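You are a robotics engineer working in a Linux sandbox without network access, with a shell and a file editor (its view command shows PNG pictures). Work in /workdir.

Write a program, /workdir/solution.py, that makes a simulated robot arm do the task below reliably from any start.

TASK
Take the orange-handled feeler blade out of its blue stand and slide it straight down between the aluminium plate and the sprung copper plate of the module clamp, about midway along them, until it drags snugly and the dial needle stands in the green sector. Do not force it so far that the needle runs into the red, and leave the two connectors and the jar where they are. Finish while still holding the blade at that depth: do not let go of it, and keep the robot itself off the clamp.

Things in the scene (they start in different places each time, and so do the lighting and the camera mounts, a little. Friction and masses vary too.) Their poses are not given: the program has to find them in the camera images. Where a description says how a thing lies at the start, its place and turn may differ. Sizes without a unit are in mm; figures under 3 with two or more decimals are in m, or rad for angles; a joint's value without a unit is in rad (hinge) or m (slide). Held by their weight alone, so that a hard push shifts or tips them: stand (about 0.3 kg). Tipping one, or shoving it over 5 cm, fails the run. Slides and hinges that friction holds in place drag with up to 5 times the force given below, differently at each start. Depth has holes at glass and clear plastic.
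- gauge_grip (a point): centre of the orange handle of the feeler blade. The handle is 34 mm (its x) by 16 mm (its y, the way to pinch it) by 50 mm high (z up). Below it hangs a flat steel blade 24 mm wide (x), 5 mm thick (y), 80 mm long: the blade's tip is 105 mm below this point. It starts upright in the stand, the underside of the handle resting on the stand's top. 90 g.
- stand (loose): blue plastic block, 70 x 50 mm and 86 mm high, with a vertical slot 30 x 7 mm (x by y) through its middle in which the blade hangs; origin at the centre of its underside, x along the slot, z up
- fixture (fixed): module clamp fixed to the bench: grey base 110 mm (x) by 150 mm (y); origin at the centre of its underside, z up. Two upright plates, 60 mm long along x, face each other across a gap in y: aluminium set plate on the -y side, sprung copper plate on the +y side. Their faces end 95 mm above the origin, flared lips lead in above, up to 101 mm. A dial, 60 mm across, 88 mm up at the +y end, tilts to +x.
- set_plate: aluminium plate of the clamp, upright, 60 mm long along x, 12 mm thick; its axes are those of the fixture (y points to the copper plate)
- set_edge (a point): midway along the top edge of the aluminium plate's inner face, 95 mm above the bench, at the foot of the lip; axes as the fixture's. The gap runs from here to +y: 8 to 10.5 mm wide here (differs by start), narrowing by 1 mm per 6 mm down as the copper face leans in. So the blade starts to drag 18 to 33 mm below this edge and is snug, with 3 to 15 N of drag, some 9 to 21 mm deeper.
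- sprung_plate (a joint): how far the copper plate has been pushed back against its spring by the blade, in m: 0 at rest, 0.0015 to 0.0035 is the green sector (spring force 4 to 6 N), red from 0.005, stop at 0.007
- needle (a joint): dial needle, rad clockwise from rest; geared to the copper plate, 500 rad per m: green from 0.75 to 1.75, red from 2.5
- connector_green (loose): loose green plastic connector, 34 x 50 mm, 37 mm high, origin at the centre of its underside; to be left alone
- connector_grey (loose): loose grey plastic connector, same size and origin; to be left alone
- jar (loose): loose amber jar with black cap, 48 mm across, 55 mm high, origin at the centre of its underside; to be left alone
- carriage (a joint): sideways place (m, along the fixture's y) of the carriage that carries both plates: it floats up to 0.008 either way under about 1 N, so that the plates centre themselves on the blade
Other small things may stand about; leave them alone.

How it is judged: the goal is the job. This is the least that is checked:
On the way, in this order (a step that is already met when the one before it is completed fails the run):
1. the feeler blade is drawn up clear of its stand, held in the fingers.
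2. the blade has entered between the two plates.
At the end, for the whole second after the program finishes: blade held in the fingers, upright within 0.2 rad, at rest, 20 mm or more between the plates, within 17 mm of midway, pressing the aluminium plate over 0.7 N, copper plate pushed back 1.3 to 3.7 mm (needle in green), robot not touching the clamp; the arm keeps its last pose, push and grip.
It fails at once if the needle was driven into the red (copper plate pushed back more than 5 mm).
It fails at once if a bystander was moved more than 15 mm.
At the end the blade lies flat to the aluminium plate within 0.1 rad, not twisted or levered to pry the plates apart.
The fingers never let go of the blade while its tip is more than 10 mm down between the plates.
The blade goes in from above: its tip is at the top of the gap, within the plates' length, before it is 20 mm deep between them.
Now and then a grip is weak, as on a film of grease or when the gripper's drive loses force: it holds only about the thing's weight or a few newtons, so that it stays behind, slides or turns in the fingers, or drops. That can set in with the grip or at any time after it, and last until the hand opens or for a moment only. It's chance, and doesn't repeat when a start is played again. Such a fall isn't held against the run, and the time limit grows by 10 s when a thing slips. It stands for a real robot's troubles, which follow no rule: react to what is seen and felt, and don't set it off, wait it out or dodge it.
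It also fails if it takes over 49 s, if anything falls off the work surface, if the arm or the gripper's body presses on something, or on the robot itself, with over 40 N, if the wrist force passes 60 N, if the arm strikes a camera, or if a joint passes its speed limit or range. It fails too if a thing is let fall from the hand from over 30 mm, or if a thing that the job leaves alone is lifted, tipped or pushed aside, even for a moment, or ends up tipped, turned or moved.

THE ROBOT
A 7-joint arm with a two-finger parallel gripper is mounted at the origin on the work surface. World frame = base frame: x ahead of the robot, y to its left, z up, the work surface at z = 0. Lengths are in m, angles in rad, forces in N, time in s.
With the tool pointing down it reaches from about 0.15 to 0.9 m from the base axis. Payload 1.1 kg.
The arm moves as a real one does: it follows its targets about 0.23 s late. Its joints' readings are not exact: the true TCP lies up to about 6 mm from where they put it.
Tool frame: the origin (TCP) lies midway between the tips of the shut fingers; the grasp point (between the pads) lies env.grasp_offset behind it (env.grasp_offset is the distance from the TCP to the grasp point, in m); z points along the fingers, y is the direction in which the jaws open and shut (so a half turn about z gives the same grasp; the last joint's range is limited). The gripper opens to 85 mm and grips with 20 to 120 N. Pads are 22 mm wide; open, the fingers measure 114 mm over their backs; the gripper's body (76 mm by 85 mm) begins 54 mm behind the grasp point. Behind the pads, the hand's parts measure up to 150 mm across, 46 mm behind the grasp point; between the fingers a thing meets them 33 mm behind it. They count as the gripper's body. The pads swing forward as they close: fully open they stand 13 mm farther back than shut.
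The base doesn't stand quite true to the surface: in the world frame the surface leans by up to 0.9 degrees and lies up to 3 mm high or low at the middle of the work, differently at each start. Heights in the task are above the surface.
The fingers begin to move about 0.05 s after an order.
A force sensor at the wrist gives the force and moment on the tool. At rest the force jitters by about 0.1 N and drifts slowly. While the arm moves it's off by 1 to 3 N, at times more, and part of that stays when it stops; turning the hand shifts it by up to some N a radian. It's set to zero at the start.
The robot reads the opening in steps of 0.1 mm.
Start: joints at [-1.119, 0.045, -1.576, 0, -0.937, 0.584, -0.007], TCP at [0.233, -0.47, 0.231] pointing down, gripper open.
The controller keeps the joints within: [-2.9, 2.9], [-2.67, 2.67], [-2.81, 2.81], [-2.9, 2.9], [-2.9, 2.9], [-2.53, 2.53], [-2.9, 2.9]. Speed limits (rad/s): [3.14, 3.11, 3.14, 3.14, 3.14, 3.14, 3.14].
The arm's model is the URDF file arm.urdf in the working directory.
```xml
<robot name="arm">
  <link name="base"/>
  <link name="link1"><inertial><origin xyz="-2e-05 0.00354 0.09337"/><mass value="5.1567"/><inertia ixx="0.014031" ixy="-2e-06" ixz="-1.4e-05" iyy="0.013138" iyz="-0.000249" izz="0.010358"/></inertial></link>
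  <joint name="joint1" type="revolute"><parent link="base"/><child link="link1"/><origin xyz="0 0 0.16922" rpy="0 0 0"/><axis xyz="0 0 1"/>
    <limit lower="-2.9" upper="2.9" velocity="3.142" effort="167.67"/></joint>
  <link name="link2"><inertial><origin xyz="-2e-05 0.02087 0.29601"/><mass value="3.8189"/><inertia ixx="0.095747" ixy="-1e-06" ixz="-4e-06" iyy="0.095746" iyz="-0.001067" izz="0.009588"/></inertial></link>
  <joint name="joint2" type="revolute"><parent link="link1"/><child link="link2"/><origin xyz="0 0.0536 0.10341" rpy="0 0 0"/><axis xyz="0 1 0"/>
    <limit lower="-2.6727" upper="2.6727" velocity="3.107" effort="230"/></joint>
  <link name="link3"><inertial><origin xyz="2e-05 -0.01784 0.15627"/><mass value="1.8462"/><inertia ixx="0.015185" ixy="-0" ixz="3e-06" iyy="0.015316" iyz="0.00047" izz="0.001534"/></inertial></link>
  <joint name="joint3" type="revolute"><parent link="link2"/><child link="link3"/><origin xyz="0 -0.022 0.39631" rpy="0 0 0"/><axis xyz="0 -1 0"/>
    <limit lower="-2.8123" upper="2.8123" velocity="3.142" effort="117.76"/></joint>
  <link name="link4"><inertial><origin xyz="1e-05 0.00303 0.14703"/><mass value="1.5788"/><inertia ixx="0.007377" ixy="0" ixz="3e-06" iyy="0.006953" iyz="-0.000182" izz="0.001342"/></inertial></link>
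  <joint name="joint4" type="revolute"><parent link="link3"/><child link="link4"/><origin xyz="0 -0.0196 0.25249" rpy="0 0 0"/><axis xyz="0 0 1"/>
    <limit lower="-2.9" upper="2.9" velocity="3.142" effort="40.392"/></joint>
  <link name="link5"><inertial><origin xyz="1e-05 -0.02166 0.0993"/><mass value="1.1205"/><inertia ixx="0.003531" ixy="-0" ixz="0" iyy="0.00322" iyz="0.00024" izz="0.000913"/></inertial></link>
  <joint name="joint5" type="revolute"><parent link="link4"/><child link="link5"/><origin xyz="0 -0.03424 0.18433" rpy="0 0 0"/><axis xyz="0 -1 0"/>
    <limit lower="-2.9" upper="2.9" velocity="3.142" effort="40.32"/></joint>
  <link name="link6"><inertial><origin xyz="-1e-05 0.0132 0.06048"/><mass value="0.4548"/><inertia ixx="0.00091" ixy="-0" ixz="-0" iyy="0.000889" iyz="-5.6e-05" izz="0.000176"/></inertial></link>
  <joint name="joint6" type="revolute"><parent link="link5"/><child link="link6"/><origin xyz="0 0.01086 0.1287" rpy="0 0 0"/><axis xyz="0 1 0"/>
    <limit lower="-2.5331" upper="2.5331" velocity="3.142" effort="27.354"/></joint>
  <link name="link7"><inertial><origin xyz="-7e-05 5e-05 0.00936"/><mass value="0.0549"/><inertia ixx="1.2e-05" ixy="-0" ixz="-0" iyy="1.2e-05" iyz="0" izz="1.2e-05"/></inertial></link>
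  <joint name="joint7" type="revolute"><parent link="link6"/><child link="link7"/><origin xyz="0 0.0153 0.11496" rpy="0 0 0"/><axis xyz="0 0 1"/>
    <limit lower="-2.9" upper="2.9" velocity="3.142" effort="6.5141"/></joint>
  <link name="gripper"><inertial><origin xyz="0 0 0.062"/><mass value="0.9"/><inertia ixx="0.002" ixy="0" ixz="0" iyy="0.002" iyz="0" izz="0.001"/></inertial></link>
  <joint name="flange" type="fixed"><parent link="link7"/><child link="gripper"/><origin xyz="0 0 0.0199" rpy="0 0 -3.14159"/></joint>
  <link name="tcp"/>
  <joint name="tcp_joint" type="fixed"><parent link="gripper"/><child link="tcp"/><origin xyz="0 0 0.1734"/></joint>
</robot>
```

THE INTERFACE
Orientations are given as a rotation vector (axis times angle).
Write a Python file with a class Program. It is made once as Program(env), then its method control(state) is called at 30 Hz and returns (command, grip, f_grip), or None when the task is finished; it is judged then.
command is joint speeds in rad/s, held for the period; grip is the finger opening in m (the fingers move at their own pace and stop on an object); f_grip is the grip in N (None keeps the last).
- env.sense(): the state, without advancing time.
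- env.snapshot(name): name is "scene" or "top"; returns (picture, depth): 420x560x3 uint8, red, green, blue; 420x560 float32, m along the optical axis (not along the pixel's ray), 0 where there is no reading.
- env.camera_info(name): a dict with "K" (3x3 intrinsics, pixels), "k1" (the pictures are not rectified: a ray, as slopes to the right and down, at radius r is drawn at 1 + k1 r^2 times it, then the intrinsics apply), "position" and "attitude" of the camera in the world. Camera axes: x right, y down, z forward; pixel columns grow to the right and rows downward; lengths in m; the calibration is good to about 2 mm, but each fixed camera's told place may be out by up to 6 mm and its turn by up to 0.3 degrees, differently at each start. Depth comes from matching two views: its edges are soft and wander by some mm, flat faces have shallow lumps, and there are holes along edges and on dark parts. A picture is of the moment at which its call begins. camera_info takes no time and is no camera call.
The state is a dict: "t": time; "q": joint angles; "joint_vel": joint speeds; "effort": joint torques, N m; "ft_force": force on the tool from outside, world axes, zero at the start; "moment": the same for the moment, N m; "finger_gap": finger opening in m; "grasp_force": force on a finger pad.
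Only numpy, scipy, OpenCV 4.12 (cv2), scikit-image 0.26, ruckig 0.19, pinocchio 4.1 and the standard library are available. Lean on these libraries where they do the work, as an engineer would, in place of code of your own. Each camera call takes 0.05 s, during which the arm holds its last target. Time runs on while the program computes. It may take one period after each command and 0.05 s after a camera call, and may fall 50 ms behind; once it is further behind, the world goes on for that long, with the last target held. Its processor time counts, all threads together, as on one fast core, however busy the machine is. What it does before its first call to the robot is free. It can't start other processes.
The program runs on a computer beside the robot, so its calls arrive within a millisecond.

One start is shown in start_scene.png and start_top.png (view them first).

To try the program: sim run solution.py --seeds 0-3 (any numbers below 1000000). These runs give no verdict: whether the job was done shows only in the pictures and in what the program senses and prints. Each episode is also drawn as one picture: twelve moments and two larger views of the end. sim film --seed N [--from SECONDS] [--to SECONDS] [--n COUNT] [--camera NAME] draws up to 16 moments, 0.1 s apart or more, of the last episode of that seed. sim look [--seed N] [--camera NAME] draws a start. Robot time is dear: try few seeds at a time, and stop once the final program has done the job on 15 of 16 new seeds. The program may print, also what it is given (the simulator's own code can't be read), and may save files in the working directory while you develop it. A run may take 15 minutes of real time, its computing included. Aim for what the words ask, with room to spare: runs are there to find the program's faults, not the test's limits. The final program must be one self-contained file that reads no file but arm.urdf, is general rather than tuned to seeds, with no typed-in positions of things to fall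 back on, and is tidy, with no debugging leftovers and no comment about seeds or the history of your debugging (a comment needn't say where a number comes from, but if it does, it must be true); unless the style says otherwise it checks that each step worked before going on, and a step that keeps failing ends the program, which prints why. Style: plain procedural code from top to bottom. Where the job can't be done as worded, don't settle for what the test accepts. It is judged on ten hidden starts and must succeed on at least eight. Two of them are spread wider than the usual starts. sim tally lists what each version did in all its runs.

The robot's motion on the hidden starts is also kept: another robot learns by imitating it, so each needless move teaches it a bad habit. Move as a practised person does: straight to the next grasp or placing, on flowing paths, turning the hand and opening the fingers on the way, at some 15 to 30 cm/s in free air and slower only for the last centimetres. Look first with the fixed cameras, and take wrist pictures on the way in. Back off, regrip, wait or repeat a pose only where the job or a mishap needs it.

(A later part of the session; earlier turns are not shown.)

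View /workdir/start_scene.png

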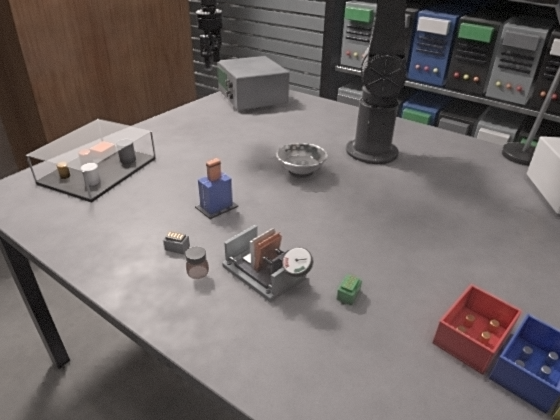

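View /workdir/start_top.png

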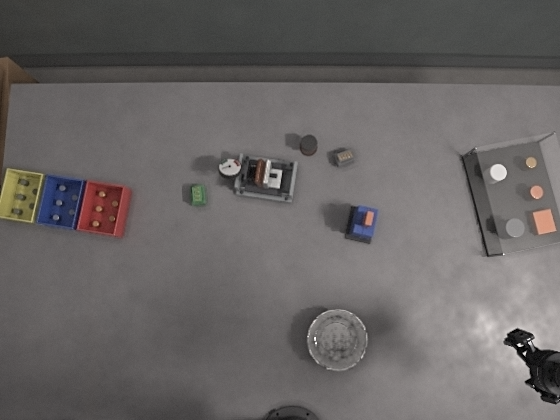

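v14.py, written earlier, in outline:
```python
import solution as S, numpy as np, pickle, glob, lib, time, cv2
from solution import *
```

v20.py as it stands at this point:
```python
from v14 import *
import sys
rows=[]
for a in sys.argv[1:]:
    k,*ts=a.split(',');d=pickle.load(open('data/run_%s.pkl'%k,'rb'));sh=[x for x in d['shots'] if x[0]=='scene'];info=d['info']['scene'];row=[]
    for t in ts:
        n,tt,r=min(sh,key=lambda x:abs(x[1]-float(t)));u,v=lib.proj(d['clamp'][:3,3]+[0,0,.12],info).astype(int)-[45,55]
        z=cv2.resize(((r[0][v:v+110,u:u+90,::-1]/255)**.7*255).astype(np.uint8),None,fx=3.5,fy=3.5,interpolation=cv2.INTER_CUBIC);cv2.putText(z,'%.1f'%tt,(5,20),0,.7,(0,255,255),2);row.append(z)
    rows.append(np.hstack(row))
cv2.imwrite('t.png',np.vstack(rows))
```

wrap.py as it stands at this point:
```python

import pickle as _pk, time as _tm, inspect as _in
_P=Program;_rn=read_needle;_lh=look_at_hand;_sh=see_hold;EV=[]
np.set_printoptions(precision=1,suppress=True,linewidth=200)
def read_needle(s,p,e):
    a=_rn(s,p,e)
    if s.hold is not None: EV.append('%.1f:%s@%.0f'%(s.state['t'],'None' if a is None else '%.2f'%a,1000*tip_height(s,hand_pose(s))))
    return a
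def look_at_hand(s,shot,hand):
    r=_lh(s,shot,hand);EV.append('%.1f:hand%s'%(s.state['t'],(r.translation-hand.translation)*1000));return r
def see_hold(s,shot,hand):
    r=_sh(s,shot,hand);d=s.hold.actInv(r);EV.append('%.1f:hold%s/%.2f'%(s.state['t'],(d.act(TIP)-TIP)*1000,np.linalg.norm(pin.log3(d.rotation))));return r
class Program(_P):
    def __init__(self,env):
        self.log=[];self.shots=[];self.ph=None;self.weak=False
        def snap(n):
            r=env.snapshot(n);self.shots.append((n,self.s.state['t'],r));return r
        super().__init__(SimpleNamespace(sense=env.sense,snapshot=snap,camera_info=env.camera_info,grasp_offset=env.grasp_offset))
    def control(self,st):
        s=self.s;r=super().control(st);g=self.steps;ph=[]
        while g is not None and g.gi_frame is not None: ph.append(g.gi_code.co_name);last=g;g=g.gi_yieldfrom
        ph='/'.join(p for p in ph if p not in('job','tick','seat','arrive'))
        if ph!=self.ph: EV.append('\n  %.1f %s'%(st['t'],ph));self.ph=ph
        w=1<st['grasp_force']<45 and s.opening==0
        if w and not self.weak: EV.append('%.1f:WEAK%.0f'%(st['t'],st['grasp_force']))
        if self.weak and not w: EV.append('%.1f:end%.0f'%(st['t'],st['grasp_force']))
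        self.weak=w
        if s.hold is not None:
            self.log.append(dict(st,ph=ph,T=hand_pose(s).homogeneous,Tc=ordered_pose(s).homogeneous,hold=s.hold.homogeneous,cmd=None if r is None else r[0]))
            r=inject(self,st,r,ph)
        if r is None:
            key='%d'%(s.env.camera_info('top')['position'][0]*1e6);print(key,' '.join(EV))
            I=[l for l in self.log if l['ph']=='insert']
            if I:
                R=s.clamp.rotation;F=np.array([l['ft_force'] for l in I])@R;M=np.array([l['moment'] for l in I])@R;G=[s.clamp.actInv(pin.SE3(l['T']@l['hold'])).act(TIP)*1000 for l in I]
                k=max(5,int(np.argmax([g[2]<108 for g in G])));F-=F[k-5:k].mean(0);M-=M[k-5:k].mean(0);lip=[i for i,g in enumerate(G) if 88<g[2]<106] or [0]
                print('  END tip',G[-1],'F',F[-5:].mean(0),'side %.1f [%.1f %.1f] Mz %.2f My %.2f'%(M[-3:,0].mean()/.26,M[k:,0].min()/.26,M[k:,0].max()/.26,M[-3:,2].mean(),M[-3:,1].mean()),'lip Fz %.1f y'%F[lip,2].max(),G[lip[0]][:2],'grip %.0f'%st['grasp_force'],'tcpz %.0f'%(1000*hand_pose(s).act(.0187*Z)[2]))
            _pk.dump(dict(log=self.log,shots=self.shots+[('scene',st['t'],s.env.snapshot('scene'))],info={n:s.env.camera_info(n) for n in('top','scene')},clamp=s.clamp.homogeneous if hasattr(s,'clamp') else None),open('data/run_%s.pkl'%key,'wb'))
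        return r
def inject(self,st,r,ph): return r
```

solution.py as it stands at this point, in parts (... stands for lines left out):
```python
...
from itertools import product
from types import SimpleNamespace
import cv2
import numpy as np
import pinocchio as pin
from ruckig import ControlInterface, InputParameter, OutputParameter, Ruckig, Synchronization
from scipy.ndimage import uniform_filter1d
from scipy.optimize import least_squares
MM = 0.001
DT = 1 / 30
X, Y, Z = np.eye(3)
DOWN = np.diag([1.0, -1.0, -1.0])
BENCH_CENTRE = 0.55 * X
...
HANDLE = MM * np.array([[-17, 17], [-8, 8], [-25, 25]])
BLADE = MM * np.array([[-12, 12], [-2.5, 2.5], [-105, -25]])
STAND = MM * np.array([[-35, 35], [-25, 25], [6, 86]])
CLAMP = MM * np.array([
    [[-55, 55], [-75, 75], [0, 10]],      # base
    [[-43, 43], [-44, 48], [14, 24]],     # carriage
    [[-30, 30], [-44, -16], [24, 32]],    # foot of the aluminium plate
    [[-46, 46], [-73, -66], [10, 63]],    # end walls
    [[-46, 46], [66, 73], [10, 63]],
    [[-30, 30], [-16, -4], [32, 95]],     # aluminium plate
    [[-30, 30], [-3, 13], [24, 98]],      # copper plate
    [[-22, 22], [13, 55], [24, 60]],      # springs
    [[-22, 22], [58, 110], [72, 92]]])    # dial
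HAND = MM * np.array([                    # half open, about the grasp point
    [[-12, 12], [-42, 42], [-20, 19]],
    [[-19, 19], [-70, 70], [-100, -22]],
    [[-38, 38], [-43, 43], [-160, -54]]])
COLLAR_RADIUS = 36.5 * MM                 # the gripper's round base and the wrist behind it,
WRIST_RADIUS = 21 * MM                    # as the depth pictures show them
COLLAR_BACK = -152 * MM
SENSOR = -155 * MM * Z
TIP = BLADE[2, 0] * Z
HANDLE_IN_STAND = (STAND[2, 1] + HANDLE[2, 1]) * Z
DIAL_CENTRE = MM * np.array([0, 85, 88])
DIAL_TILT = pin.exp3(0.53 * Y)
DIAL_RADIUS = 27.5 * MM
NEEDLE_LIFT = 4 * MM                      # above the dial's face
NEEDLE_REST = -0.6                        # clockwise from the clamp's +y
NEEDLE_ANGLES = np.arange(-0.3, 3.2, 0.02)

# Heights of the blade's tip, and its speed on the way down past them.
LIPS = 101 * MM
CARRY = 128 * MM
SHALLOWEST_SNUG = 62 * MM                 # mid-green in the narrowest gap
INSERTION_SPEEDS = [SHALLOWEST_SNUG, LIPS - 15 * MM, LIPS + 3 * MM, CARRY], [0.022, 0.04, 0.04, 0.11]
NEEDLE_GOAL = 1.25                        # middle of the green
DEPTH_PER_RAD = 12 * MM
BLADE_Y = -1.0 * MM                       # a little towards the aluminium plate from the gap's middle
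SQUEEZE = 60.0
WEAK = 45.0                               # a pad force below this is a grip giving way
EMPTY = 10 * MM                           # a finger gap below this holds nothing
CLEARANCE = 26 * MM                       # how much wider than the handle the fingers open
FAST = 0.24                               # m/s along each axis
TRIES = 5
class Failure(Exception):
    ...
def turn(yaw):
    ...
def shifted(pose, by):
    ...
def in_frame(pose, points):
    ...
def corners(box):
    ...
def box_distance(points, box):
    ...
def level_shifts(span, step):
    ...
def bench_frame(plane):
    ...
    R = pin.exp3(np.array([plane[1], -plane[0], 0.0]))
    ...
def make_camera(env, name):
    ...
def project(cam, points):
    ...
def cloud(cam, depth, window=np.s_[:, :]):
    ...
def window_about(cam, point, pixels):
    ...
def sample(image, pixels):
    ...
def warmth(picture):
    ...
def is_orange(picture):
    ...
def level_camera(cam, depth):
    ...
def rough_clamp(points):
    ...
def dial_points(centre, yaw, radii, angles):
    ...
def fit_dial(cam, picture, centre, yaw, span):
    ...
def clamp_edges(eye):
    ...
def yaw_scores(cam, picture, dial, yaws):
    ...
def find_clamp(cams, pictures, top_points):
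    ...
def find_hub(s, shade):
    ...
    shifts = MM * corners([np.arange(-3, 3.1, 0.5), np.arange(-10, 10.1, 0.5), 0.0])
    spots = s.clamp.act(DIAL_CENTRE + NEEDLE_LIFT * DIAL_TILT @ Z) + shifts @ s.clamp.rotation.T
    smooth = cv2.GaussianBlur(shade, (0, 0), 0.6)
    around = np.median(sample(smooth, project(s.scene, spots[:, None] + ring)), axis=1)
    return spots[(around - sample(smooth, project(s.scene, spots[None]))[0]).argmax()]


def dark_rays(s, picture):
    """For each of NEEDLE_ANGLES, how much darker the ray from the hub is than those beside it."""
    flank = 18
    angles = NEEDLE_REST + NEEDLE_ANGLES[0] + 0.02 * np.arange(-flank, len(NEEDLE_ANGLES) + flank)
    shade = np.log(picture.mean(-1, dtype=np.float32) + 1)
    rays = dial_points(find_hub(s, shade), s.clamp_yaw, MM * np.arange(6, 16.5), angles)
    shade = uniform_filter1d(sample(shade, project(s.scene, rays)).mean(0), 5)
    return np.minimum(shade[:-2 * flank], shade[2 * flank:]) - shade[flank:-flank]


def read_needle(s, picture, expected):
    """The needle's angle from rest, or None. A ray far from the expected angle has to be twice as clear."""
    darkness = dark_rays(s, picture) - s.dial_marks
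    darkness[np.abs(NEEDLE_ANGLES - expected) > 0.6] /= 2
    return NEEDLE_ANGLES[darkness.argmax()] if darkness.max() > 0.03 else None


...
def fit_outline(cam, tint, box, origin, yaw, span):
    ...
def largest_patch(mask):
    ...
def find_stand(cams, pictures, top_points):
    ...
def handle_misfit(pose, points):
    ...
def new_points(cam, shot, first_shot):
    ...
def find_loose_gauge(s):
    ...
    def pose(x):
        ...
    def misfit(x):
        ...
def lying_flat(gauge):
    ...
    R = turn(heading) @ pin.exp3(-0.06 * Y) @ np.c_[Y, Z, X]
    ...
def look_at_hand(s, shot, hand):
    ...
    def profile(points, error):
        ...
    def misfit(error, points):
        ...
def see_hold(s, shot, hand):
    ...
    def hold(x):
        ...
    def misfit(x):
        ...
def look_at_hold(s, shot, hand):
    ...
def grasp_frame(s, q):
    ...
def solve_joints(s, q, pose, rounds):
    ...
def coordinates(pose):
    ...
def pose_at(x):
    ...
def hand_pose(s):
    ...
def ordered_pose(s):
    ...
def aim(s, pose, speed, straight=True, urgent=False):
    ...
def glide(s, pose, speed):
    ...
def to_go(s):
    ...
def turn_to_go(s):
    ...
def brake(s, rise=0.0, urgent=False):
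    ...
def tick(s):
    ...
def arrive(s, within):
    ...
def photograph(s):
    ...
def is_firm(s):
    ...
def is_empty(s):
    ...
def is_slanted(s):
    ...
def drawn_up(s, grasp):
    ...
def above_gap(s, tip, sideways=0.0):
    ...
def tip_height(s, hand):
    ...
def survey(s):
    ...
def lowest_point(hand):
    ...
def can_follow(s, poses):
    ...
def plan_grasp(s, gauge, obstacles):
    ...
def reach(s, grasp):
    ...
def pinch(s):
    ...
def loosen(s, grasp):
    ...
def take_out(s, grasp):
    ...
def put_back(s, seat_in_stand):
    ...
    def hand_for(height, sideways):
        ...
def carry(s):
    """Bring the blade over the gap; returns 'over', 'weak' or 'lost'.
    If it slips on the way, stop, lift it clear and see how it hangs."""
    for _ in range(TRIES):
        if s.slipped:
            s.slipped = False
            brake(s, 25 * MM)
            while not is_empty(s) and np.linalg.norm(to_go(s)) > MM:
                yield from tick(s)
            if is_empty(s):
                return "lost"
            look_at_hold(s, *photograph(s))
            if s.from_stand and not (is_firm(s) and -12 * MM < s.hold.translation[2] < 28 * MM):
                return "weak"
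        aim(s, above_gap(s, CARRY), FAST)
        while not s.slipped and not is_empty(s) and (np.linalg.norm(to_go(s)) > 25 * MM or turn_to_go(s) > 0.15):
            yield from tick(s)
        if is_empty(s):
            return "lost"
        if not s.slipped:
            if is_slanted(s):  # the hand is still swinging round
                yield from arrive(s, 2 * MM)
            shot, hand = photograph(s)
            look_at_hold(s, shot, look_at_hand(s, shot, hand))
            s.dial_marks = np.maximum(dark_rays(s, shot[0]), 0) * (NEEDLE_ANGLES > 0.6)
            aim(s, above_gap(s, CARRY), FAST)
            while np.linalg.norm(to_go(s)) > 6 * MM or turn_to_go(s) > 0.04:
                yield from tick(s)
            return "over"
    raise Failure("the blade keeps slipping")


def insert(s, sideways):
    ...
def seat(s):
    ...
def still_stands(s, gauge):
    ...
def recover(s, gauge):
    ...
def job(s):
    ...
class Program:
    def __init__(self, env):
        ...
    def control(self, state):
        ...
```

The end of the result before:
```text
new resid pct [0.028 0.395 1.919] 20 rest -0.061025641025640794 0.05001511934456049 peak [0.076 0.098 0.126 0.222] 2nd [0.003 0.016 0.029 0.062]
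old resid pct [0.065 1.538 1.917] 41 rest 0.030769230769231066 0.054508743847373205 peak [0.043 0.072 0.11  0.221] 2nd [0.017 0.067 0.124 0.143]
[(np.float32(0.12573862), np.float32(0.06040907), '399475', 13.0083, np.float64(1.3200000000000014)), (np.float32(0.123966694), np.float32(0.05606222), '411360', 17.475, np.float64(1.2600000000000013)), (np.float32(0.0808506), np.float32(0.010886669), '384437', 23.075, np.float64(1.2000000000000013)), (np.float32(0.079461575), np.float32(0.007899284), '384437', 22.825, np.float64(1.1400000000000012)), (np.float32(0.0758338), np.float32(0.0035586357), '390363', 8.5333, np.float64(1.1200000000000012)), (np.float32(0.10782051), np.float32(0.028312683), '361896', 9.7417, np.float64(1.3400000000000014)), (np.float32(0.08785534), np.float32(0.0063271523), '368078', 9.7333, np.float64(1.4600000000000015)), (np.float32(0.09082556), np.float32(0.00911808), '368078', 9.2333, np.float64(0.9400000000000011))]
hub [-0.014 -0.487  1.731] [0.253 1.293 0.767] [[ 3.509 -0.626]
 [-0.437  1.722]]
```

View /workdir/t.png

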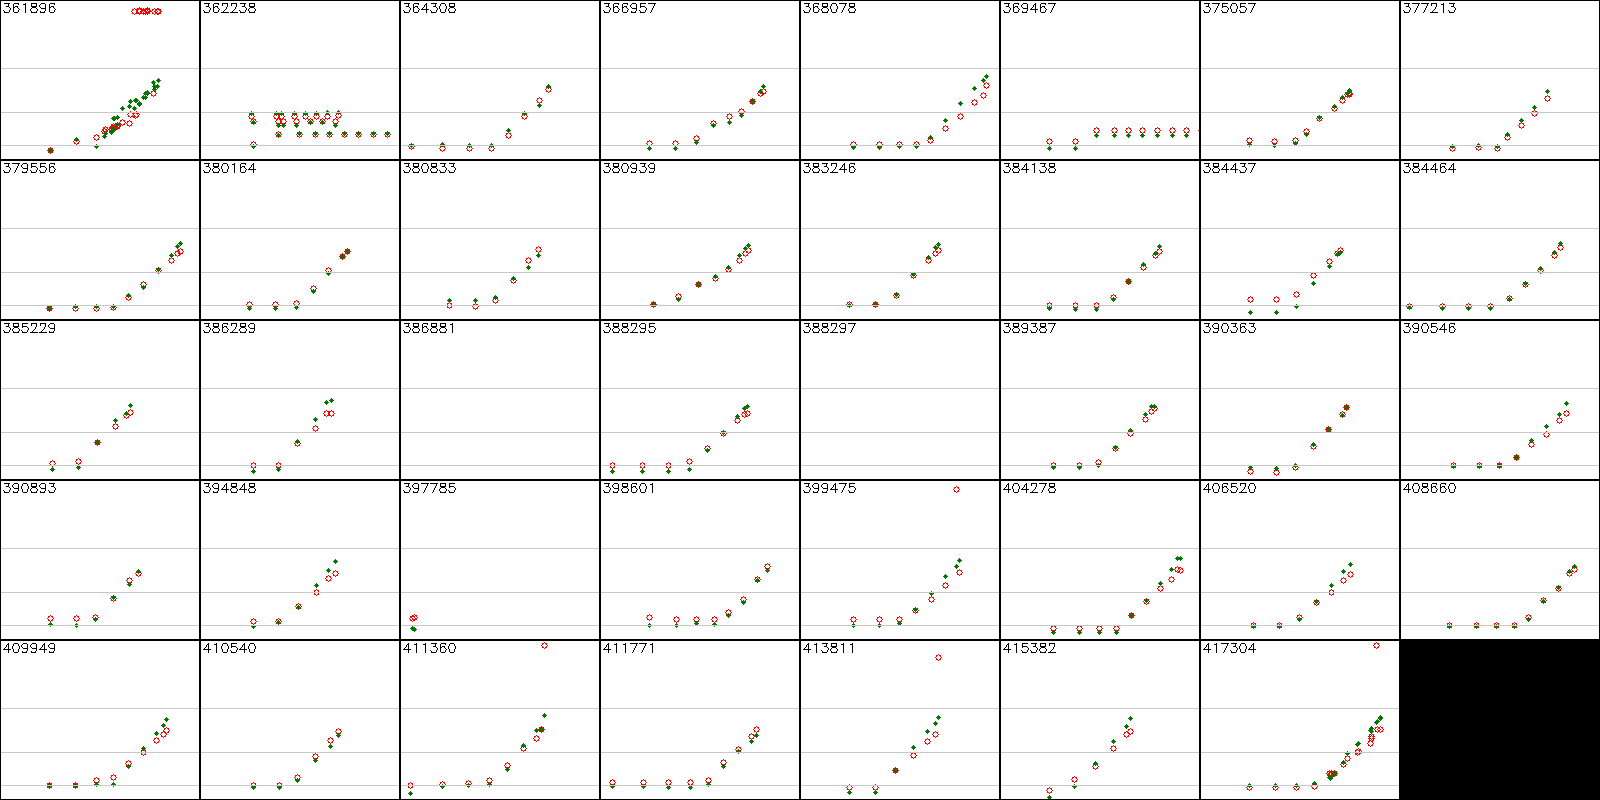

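```bash
cd /workdir && cat > v28.py <<'E'
from v14 import *
D=pickle.load(open('dials.pkl','rb'));R=[]
for o in D:
    s=SimpleNamespace(scene=o['scene'],clamp=pin.SE3(o['clamp']),clamp_yaw=o['yaw']);p=o['fr'][0][3];sh=np.log(p.mean(-1,dtype=np.float32)+1);row=[]
    for c in(s.clamp.act(DIAL_CENTRE),find_hub(s,sh)):
        A=np.arange(.2,2.3,.02);P=sample(p.astype(np.float32),project(s.scene,dial_points(c,s.clamp_yaw,MM*np.arange(14,28.),NEEDLE_REST+A)));g=P[...,1]-(P[...,0]+P[...,2])/2;g=np.maximum(g-.4*g.max(),0).sum(0);row.append((g*A).sum()/g.sum())
    R.append(row+[o['yaw'],NEEDLE_ANGLES[dark_rays(s,p).argmax()]])
np.set_printoptions(precision=3);R=np.array(R);print(R.mean(0),R.std(0),np.polyfit(R[:,2],R[:,[0,1,3]],1))
E
python3 v28.py
```

```text
[ 1.166  1.235 -0.014 -0.061] [0.036 0.039 0.253 0.05 ] [[ 0.028  0.064  0.018]
 [ 1.166  1.236 -0.061]]
```

```bash
cd /workdir && python3 - <<'E'
exec(open('ed.py').read())
rep("NEEDLE_REST = -0.6                        #","NEEDLE_REST = -0.65                       #")
rep("dark_rays(s, picture) - s.dial_marks","dark_rays(s, picture)")
rep("""            s.dial_marks = np.maximum(dark_rays(s, shot[0]), 0) * (NEEDLE_ANGLES > 0.6)
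""","")
rep("darkness.max() > 0.03 else","darkness.max() > 0.035 else")
save()
E
python3 v27.py | head -1 | cut -c1-200; sed -n '/^def find_hub/,/^# ---/p' solution.py
sed -i "s/shots=self.shots+\[/shots=self.shots[:30]+[/" wrap.py
cat solution.py wrap.py > dev.py; sim run dev.py --seeds 112 | grep -v -e drawn -e printed
```

```text
new resid pct [0.034 0.85  1.945] 32 rest -0.007692307692307421 0.05015164380881092 peak [0.076 0.096 0.125 0.223] 2nd [0.002 0.015 0.025 0.062]
def find_hub(s, shade):
    """The dark spot on which the needle turns. The dial rides on the carriage, so it shifts along y."""
    ring = dial_points(0, s.clamp_yaw, 6 * MM, np.linspace(0, 2 * np.pi, 16, endpoint=False))
    shifts = MM * corners([np.arange(-3, 3.1, 0.5), np.arange(-10, 10.1, 0.5), 0.0])
    spots = s.clamp.act(DIAL_CENTRE + NEEDLE_LIFT * DIAL_TILT @ Z) + shifts @ s.clamp.rotation.T
    smooth = cv2.GaussianBlur(shade, (0, 0), 0.6)
    around = np.median(sample(smooth, project(s.scene, spots[:, None] + ring)), axis=1)
    return spots[(around - sample(smooth, project(s.scene, spots[None]))[0]).argmax()]


def dark_rays(s, picture):
    """For each of NEEDLE_ANGLES, how much darker the ray from the hub is than those beside it."""
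    flank = 18
    angles = NEEDLE_REST + NEEDLE_ANGLES[0] + 0.02 * np.arange(-flank, len(NEEDLE_ANGLES) + flank)
    shade = np.log(picture.mean(-1, dtype=np.float32) + 1)
    rays = dial_points(find_hub(s, shade), s.clamp_yaw, MM * np.arange(6, 16.5), angles)
    shade = uniform_filter1d(sample(shade, project(s.scene, rays)).mean(0), 5)
    return np.minimum(shade[:-2 * flank], shade[2 * flank:]) - shade[flank:-flank]


def read_needle(s, picture, expected):
    """The needle's angle from rest, or None. A ray far from the expected angle has to be twice as clear."""
    darkness = dark_rays(s, picture)
    darkness[np.abs(NEEDLE_ANGLES - expected) > 0.6] /= 2
    return NEEDLE_ANGLES[darkness.argmax()] if darkness.max() > 0.035 else None


# ---------------------------------------------------------------- finding the blade
seed 112: ran (8.89 s, 0.11 s of it while the program computed)
  peaks (forces smoothed over 0.04 s; joint_speed as a share of its limit): {'wrist_N': 5.41, 'joint_speed': 0.25}
    The blade is snug and the needle is in the green.
    361896 
      0.0 reach 1.7:hand[-2.9  0.2  6.5] 
      2.8 take_out/pinch 3.1:WEAK4 3.1:end60 
      3.1 take_out 3.8:hold[-6.7  0.   0.7]/0.03 
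      3.8 carry 4.7:hand[ 0.4 -1.7  2.6] 4.7:hold[-8.5  0.  -4.8]/0.04 
      4.9 insert 6.0:-0.06@85 6.2:0.16@77 6.5:0.00@71 6.7:0.42@65 7.0:0.92@61 7.2:1.12@57 7.5:1.08@57 
      7.5 
      END tip [ 0.8 -1.3 56.5] F [-0.2 -0.3  3.8] side -1.0 [-2.7 0.0] Mz 0.09 My 0.03 lip Fz 1.3 y [ 0.6 -1.1] grip 59 tcpz 146
1 run
```

```bash
cd /workdir && python3 - <<'E'
from v14 import *
for o in pickle.load(open('dials.pkl','rb')):
    if o['key'] in('369467',):
        s=SimpleNamespace(scene=o['scene'],clamp=pin.SE3(o['clamp']),clamp_yaw=o['yaw'])
        print([('%.1f'%t,ph[:3],round(tip*1000),'%.2f'%NEEDLE_ANGLES[dark_rays(s,p).argmax()]) for t,ph,tip,p in o['fr']])
E
python3 v20.py 369467,15,17,18,19,30
```

View /workdir/t.png

```text
[('0.0', 'sta', 145, '0.02'), ('3.6', 'car', 62, '-0.04'), ('5.8', 'car', 130, '-0.04'), ('7.0', 'ins', 85, '-0.02'), ('7.3', 'ins', 77, '-0.04'), ('7.5', 'ins', 71, '0.28'), ('7.8', 'ins', 65, '0.28'), ('8.0', 'ins', 61, '0.26'), ('8.3', 'ins', 57, '0.28'), ('8.5', 'ins', 52, '0.26'), ('8.8', 'ins', 48, '0.28'), ('9.0', 'ins', 43, '0.28'), ('9.3', 'ins', 39, '0.28'), ('9.5', 'ins', 35, '0.26'), ('9.8', 'ins', 30, '0.26'), ('10.0', 'ins', 26, '0.36'), ('10.3', 'ins', 22, '0.72'), ('12.4', 'car', 178, '-0.04'), ('12.8', 'car', 183, '-0.04'), ('20.5', '', 32, '3.08')]
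```

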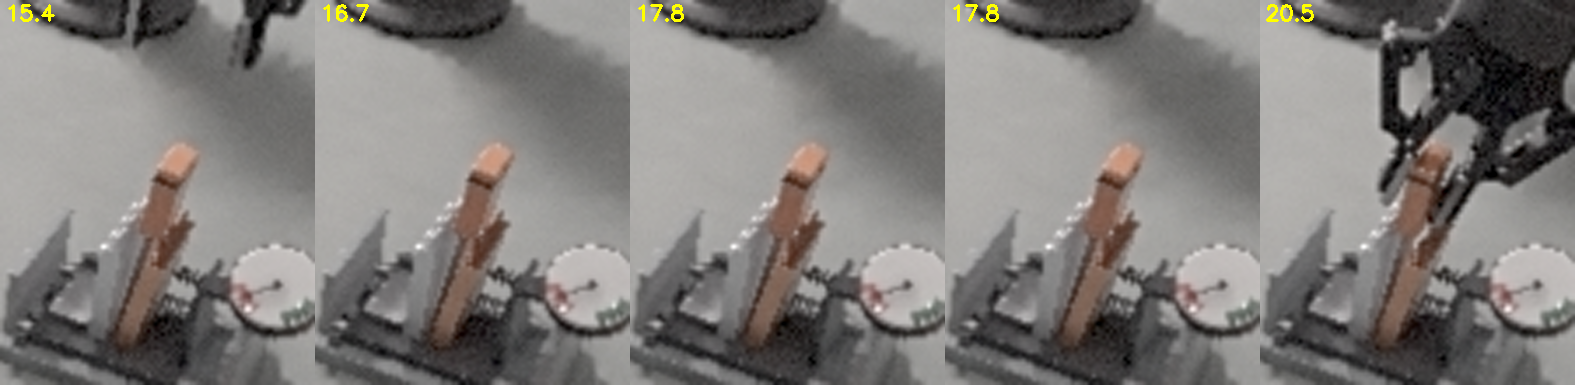

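```bash
cd /workdir && md5sum solution.py; sim run solution.py --seeds 200-207 | grep -v printed
```

```text
1d01d231b9eb621cffc20d48ed9b57da  solution.py
seed 200: ran (9.69 s, 0.26 s of it while the program computed)
  peaks (forces smoothed over 0.04 s; joint_speed as a share of its limit): {'wrist_N': 10.2, 'joint_speed': 0.2}
    The blade is snug and the needle is in the green.
seed 201: ran (9.88 s, 0.15 s of it while the program computed)
  peaks (forces smoothed over 0.04 s; joint_speed as a share of its limit): {'wrist_N': 5.01, 'joint_speed': 0.15}
    The blade is snug and the needle is in the green.
seed 202: ran (9.94 s, 0.14 s of it while the program computed)
  peaks (forces smoothed over 0.04 s; joint_speed as a share of its limit): {'wrist_N': 4.9, 'joint_speed': 0.16}
    The blade is snug and the needle is in the green.
seed 203: ran (9.47 s, 0.25 s of it while the program computed)
  peaks (forces smoothed over 0.04 s; joint_speed as a share of its limit): {'wrist_N': 7.5, 'joint_speed': 0.23}
    The blade is snug and the needle is in the green.
seed 204: ran (9.19 s, 0.11 s of it while the program computed)
  peaks (forces smoothed over 0.04 s; joint_speed as a share of its limit): {'wrist_N': 6.9, 'joint_speed': 0.2}
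    The blade is snug and the needle is in the green.
seed 205: ran (8.9 s, 0.12 s of it while the program computed)
  peaks (forces smoothed over 0.04 s; joint_speed as a share of its limit): {'wrist_N': 4.01, 'joint_speed': 0.2}
    The blade is snug and the needle is in the green.
seed 206: ran (9.57 s, 0.17 s of it while the program computed)
  peaks (forces smoothed over 0.04 s; joint_speed as a share of its limit): {'wrist_N': 6.2, 'joint_speed': 0.47}
    The blade is snug and the needle is in the green.
seed 207: ran (10.05 s, 0.18 s of it while the program computed)
  peaks (forces smoothed over 0.04 s; joint_speed as a share of its limit): {'wrist_N': 4.59, 'joint_speed': 0.2}
    The blade is snug and the needle is in the green.
seed 200 drawn, picture: /workdir/pics/film_101_200.png
seed 201 drawn, picture: /workdir/pics/film_101_201.png
seed 202 drawn, picture: /workdir/pics/film_101_202.png
seed 203 drawn, picture: /workdir/pics/film_101_203.png
seed 204 drawn, picture: /workdir/pics/film_101_204.png
seed 205 drawn, picture: /workdir/pics/film_101_205.png
seed 206 drawn, picture: /workdir/pics/film_101_206.png
seed 207 drawn, picture: /workdir/pics/film_101_207.png
8 run
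```

```bash
cd /workdir && sim run solution.py --seeds 208-215 | grep -v printed; python3 - <<'E'
import cv2,glob,numpy as np
T=[]
for k in range(200,216):
    im=cv2.imread(sorted(glob.glob('pics/film_*_%d.png'%k))[-1])[675:,600:]
    f=im.astype(int);m=((f[...,2]-f[...,0]>35)&(f[...,2]-f[...,1]>25)).astype(np.float32);m[:170]=0;m[:,:190]=0;m[:,440:]=0;m[340:]=0
    _,_,_,(x,y)=cv2.minMaxLoc(cv2.blur(m,(21,41)))
    z=cv2.resize(im[y-65:y+45,x-45:x+65],None,fx=3.6,fy=3.6,interpolation=cv2.INTER_CUBIC);cv2.putText(z,str(k),(5,22),0,.8,(0,255,255),2);T.append(z)
cv2.imwrite('t.png',np.vstack([np.hstack(T[i:i+4]) for i in range(0,16,4)]))
E
```

View /workdir/t.png

```text
seed 208: ran (9.19 s, 0.21 s of it while the program computed)
  peaks (forces smoothed over 0.04 s; joint_speed as a share of its limit): {'wrist_N': 4.2, 'joint_speed': 0.27}
    The blade is snug and the needle is in the green.
seed 209: ran (12.61 s, 0.21 s of it while the program computed)
  peaks (forces smoothed over 0.04 s; joint_speed as a share of its limit): {'wrist_N': 6.37, 'joint_speed': 0.2}
    The blade is snug and the needle is in the green.
seed 210: ran (11.17 s, 0.2 s of it while the program computed)
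  peaks (forces smoothed over 0.04 s; joint_speed as a share of its limit): {'wrist_N': 4.58, 'joint_speed': 0.22}
    The blade is snug and the needle is in the green.
seed 211: ran (9.79 s, 0.26 s of it while the program computed)
  peaks (forces smoothed over 0.04 s; joint_speed as a share of its limit): {'wrist_N': 4.73, 'joint_speed': 0.24}
    The blade is snug and the needle is in the green.
seed 212: ran (10.84 s, 0.12 s of it while the program computed)
  peaks (forces smoothed over 0.04 s; joint_speed as a share of its limit): {'wrist_N': 7.76, 'joint_speed': 0.21}
    The blade is snug and the needle is in the green.
seed 213: ran (9.91 s, 0.14 s of it while the program computed)
  peaks (forces smoothed over 0.04 s; joint_speed as a share of its limit): {'wrist_N': 6.19, 'joint_speed': 0.41}
    The blade is snug and the needle is in the green.
seed 214: ran (10.1 s, 0.13 s of it while the program computed)
  peaks (forces smoothed over 0.04 s; joint_speed as a share of its limit): {'wrist_N': 6.06, 'joint_speed': 0.21}
    The blade is snug and the needle is in the green.
seed 215: ran (9.12 s, 0.14 s of it while the program computed)
  peaks (forces smoothed over 0.04 s; joint_speed as a share of its limit): {'wrist_N': 5.25, 'joint_speed': 0.2}
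    The blade is snug and the needle is in the green.
seed 208 drawn, picture: /workdir/pics/film_109_208.png
seed 209 drawn, picture: /workdir/pics/film_109_209.png
seed 210 drawn, picture: /workdir/pics/film_109_210.png
seed 211 drawn, picture: /workdir/pics/film_109_211.png
seed 212 drawn, picture: /workdir/pics/film_109_212.png
seed 213 drawn, picture: /workdir/pics/film_109_213.png
seed 214 drawn, picture: /workdir/pics/film_109_214.png
seed 215 drawn, picture: /workdir/pics/film_109_215.png
8 run
```

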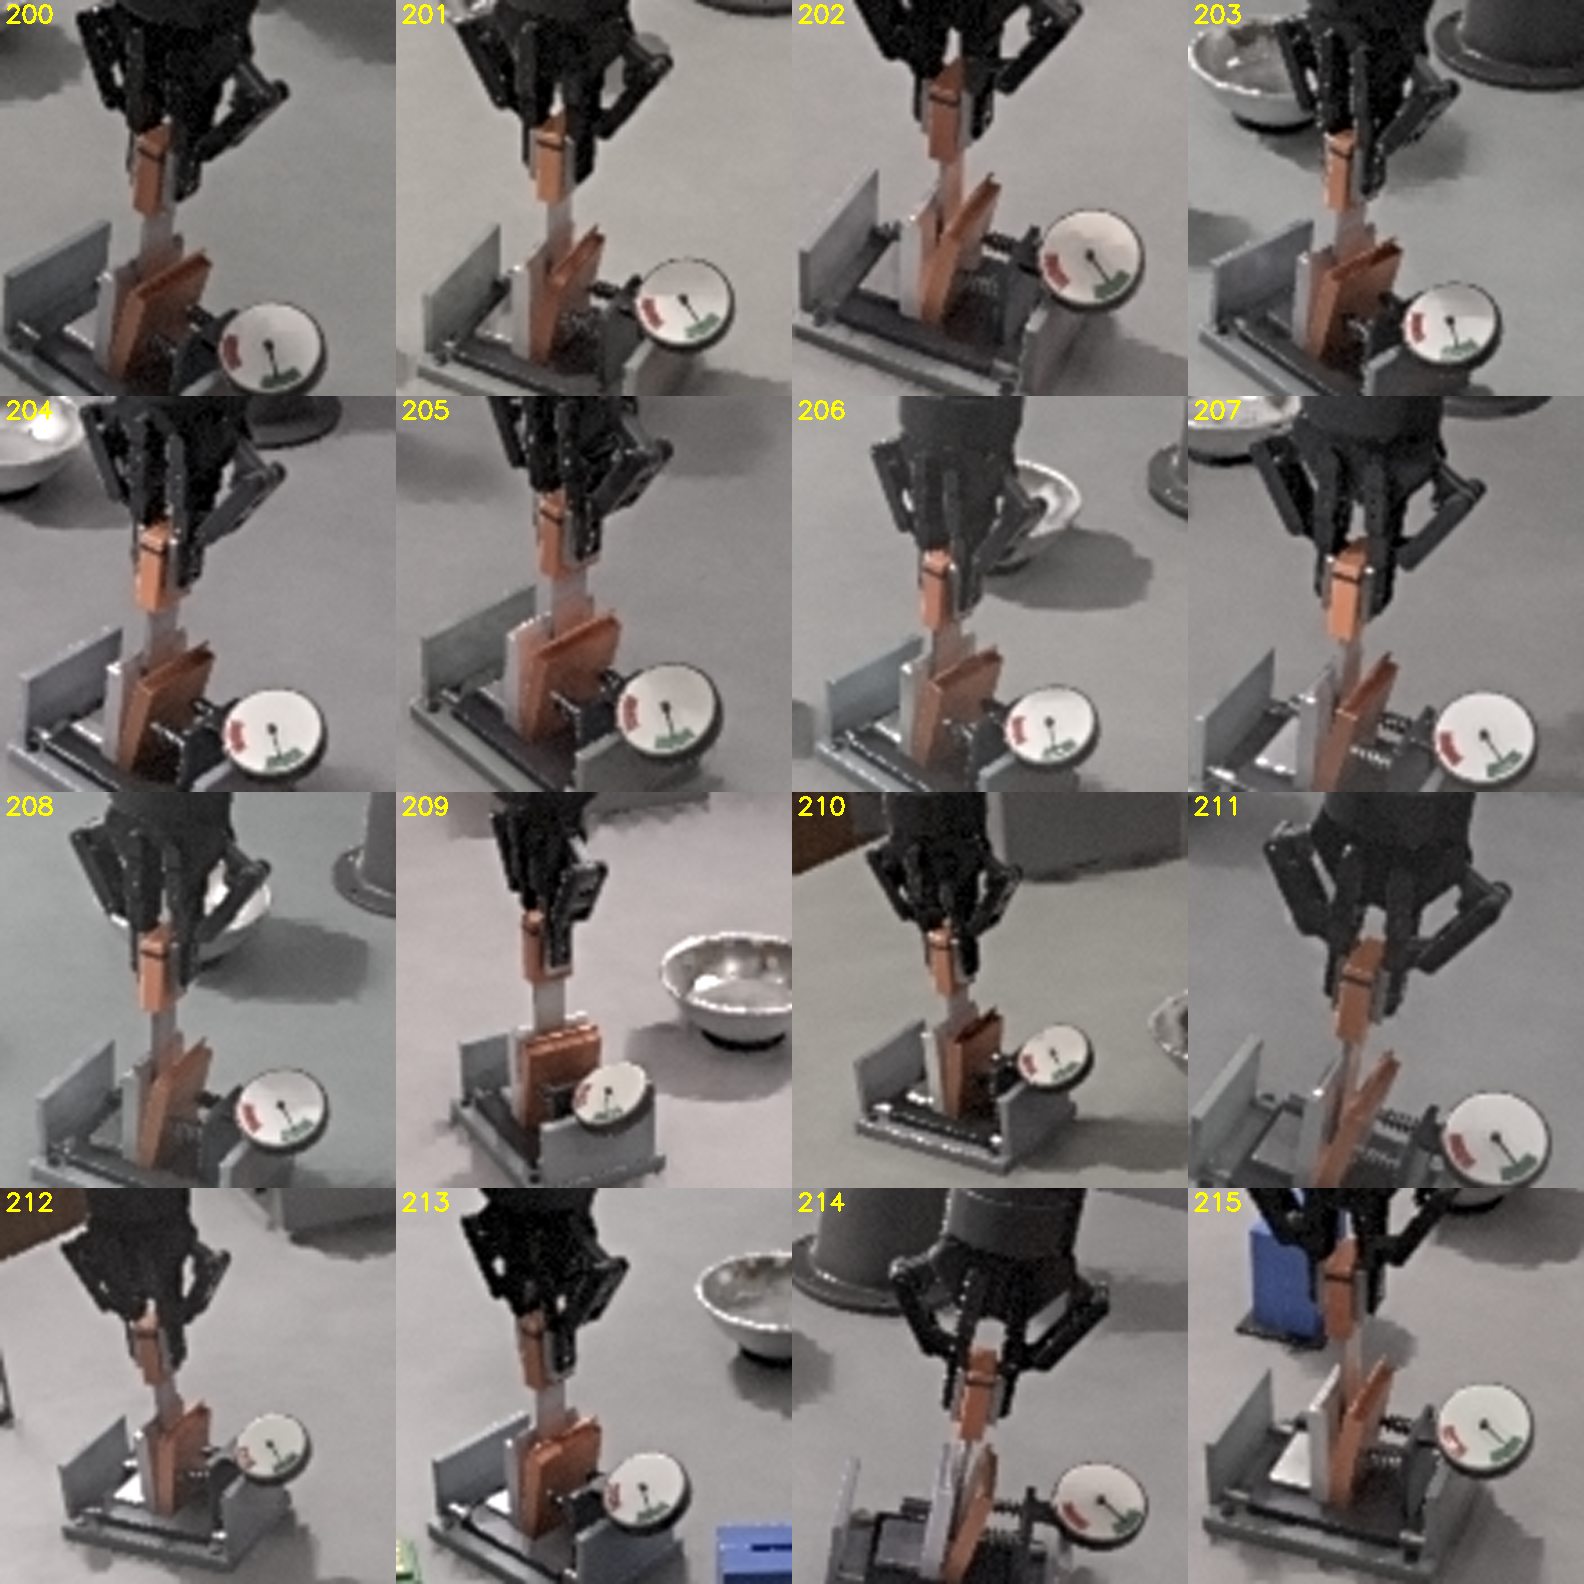

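```bash
cd /workdir && python3 - <<'E'
import cv2,glob,numpy as np
T=[]
for k in range(200,216):
    im=cv2.imread(sorted(glob.glob('pics/film_*_%d.png'%k))[-1]);a=cv2.cvtColor(im[:225,:300],6);b=cv2.cvtColor(im[450:675,900:],6)
    z=cv2.resize(np.dstack([a,a,b])[60:210,50:250],None,fx=2,fy=2,interpolation=cv2.INTER_CUBIC);cv2.putText(z,str(k),(5,22),0,.8,(0,255,255),2);T.append(z)
cv2.imwrite('t.png',np.vstack([np.hstack(T[i:i+4]) for i in range(0,16,4)]))
E
sim tally | tail -25; md5sum solution.py; awk 'length>120' solution.py; grep -n -i -e seed -e debug -e 'open(' -e print solution.py; wc -l solution.py
```

View /workdir/t.png

```text
versions 1-8: 49 runs
version 9, dev.py: 3 runs, on seeds 30-32; peak wrist force 43 N, highest fall 63 mm, largest shift of a thing to be left alone 2 mm
version 10, dev.py: 6 runs, on seeds 33-38; peak wrist force 9 N, highest fall 1 mm, largest shift of a thing to be left alone 3 mm
version 11, dev.py: 6 runs, on seeds 40-45; peak wrist force 65 N, highest fall 103 mm, largest shift of a thing to be left alone 4 mm
version 12, dev.py: 1 runs, on seeds 42; peak wrist force 7 N, highest fall 0 mm, largest shift of a thing to be left alone 1 mm
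version 13, dev.py: 4 runs, on seeds 46-49; peak wrist force 8 N, highest fall 0 mm, largest shift of a thing to be left alone 2 mm
version 14, dev.py: 2 runs, on seeds 50-51; peak wrist force 7 N, highest fall 7 mm, largest shift of a thing to be left alone 4 mm
version 15, dev.py: 3 runs, on seeds 52-54; peak wrist force 6 N, highest fall 114 mm, largest shift of a thing to be left alone 3 mm
version 16, solution.py: 16 runs, on seeds 100-115; peak wrist force 9 N, highest fall 0 mm, largest shift of a thing to be left alone 5 mm
version 17, dev.py: 1 runs, on seeds 112; peak wrist force 5 N, highest fall 0 mm, largest shift of a thing to be left alone 2 mm
version 18, cam.py: 1 runs, on seeds 112; peak wrist force 0 N, highest fall 0 mm, largest shift of a thing to be left alone 0 mm
version 19, dev.py: 1 runs, on seeds 112; peak wrist force 5 N, highest fall 0 mm, largest shift of a thing to be left alone 2 mm
version 20, solution.py as it stands: 16 runs, on seeds 200-215; peak wrist force 10 N, highest fall 0 mm, largest shift of a thing to be left alone 4 mm
1d01d231b9eb621cffc20d48ed9b57da  solution.py
889:            print("The blade is snug and the needle is in the green.")
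923:            print(f"Stopping: {reason}.")
924 solution.py
```

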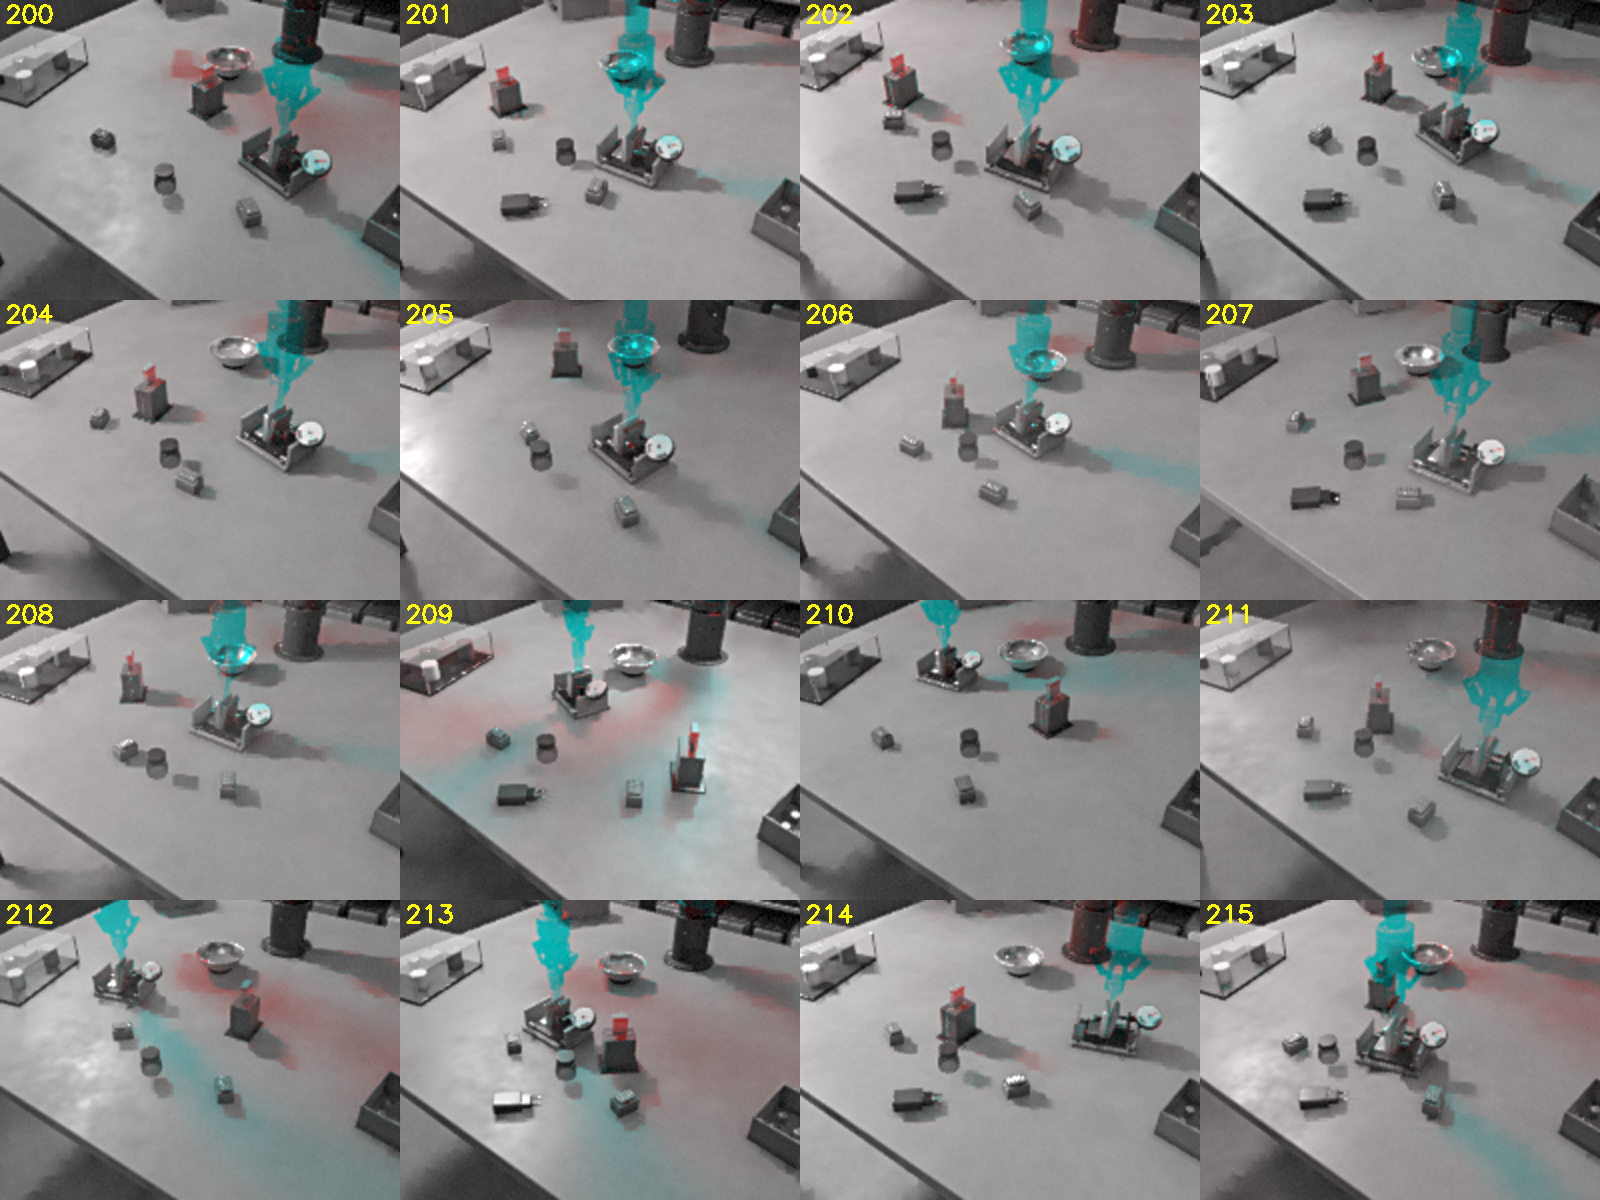

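```bash
cd /workdir && cat > v29.py <<'E'
from v14 import *
for name,keys in(('v13, tally 2 mm',(388295,406520,389387,383246)),('v14, tally 4 mm',(410540,394848)),('v19, tally 2 mm',(361896,))):
  for k in keys:
    d=pickle.load(open('data/run_%d.pkl'%k,'rb'));s,g=mk(d['info'],{n:r for n,t,r in d['shots'][:2]},d['log'][0]['q']);yaw=pin.log3(g.rotation)[2]
    o=[fit_outline(s.scene,cv2.GaussianBlur(-warmth(x[2][0]),(0,0),.5),STAND,g.translation*[1,1,0],yaw,.008)[1] for x in(d['shots'][1],d['shots'][-1])]
    print(name,k,'stand shift in its frame',(o[1]-o[0])@g.rotation*1000)
E
python3 v29.py
```

```text
v13, tally 2 mm 388295 stand shift in its frame [-0.4  0.3  0. ]
v13, tally 2 mm 406520 stand shift in its frame [-0.4  0.6  0. ]
v13, tally 2 mm 389387 stand shift in its frame [0. 0. 0.]
v13, tally 2 mm 383246 stand shift in its frame [-1.1  1.8  0. ]
v14, tally 4 mm 410540 stand shift in its frame [-0.5  0.5  0. ]
v14, tally 4 mm 394848 stand shift in its frame [-2.4  0.9  0. ]
v19, tally 2 mm 361896 stand shift in its frame [-1.5  0.3  0. ]
```

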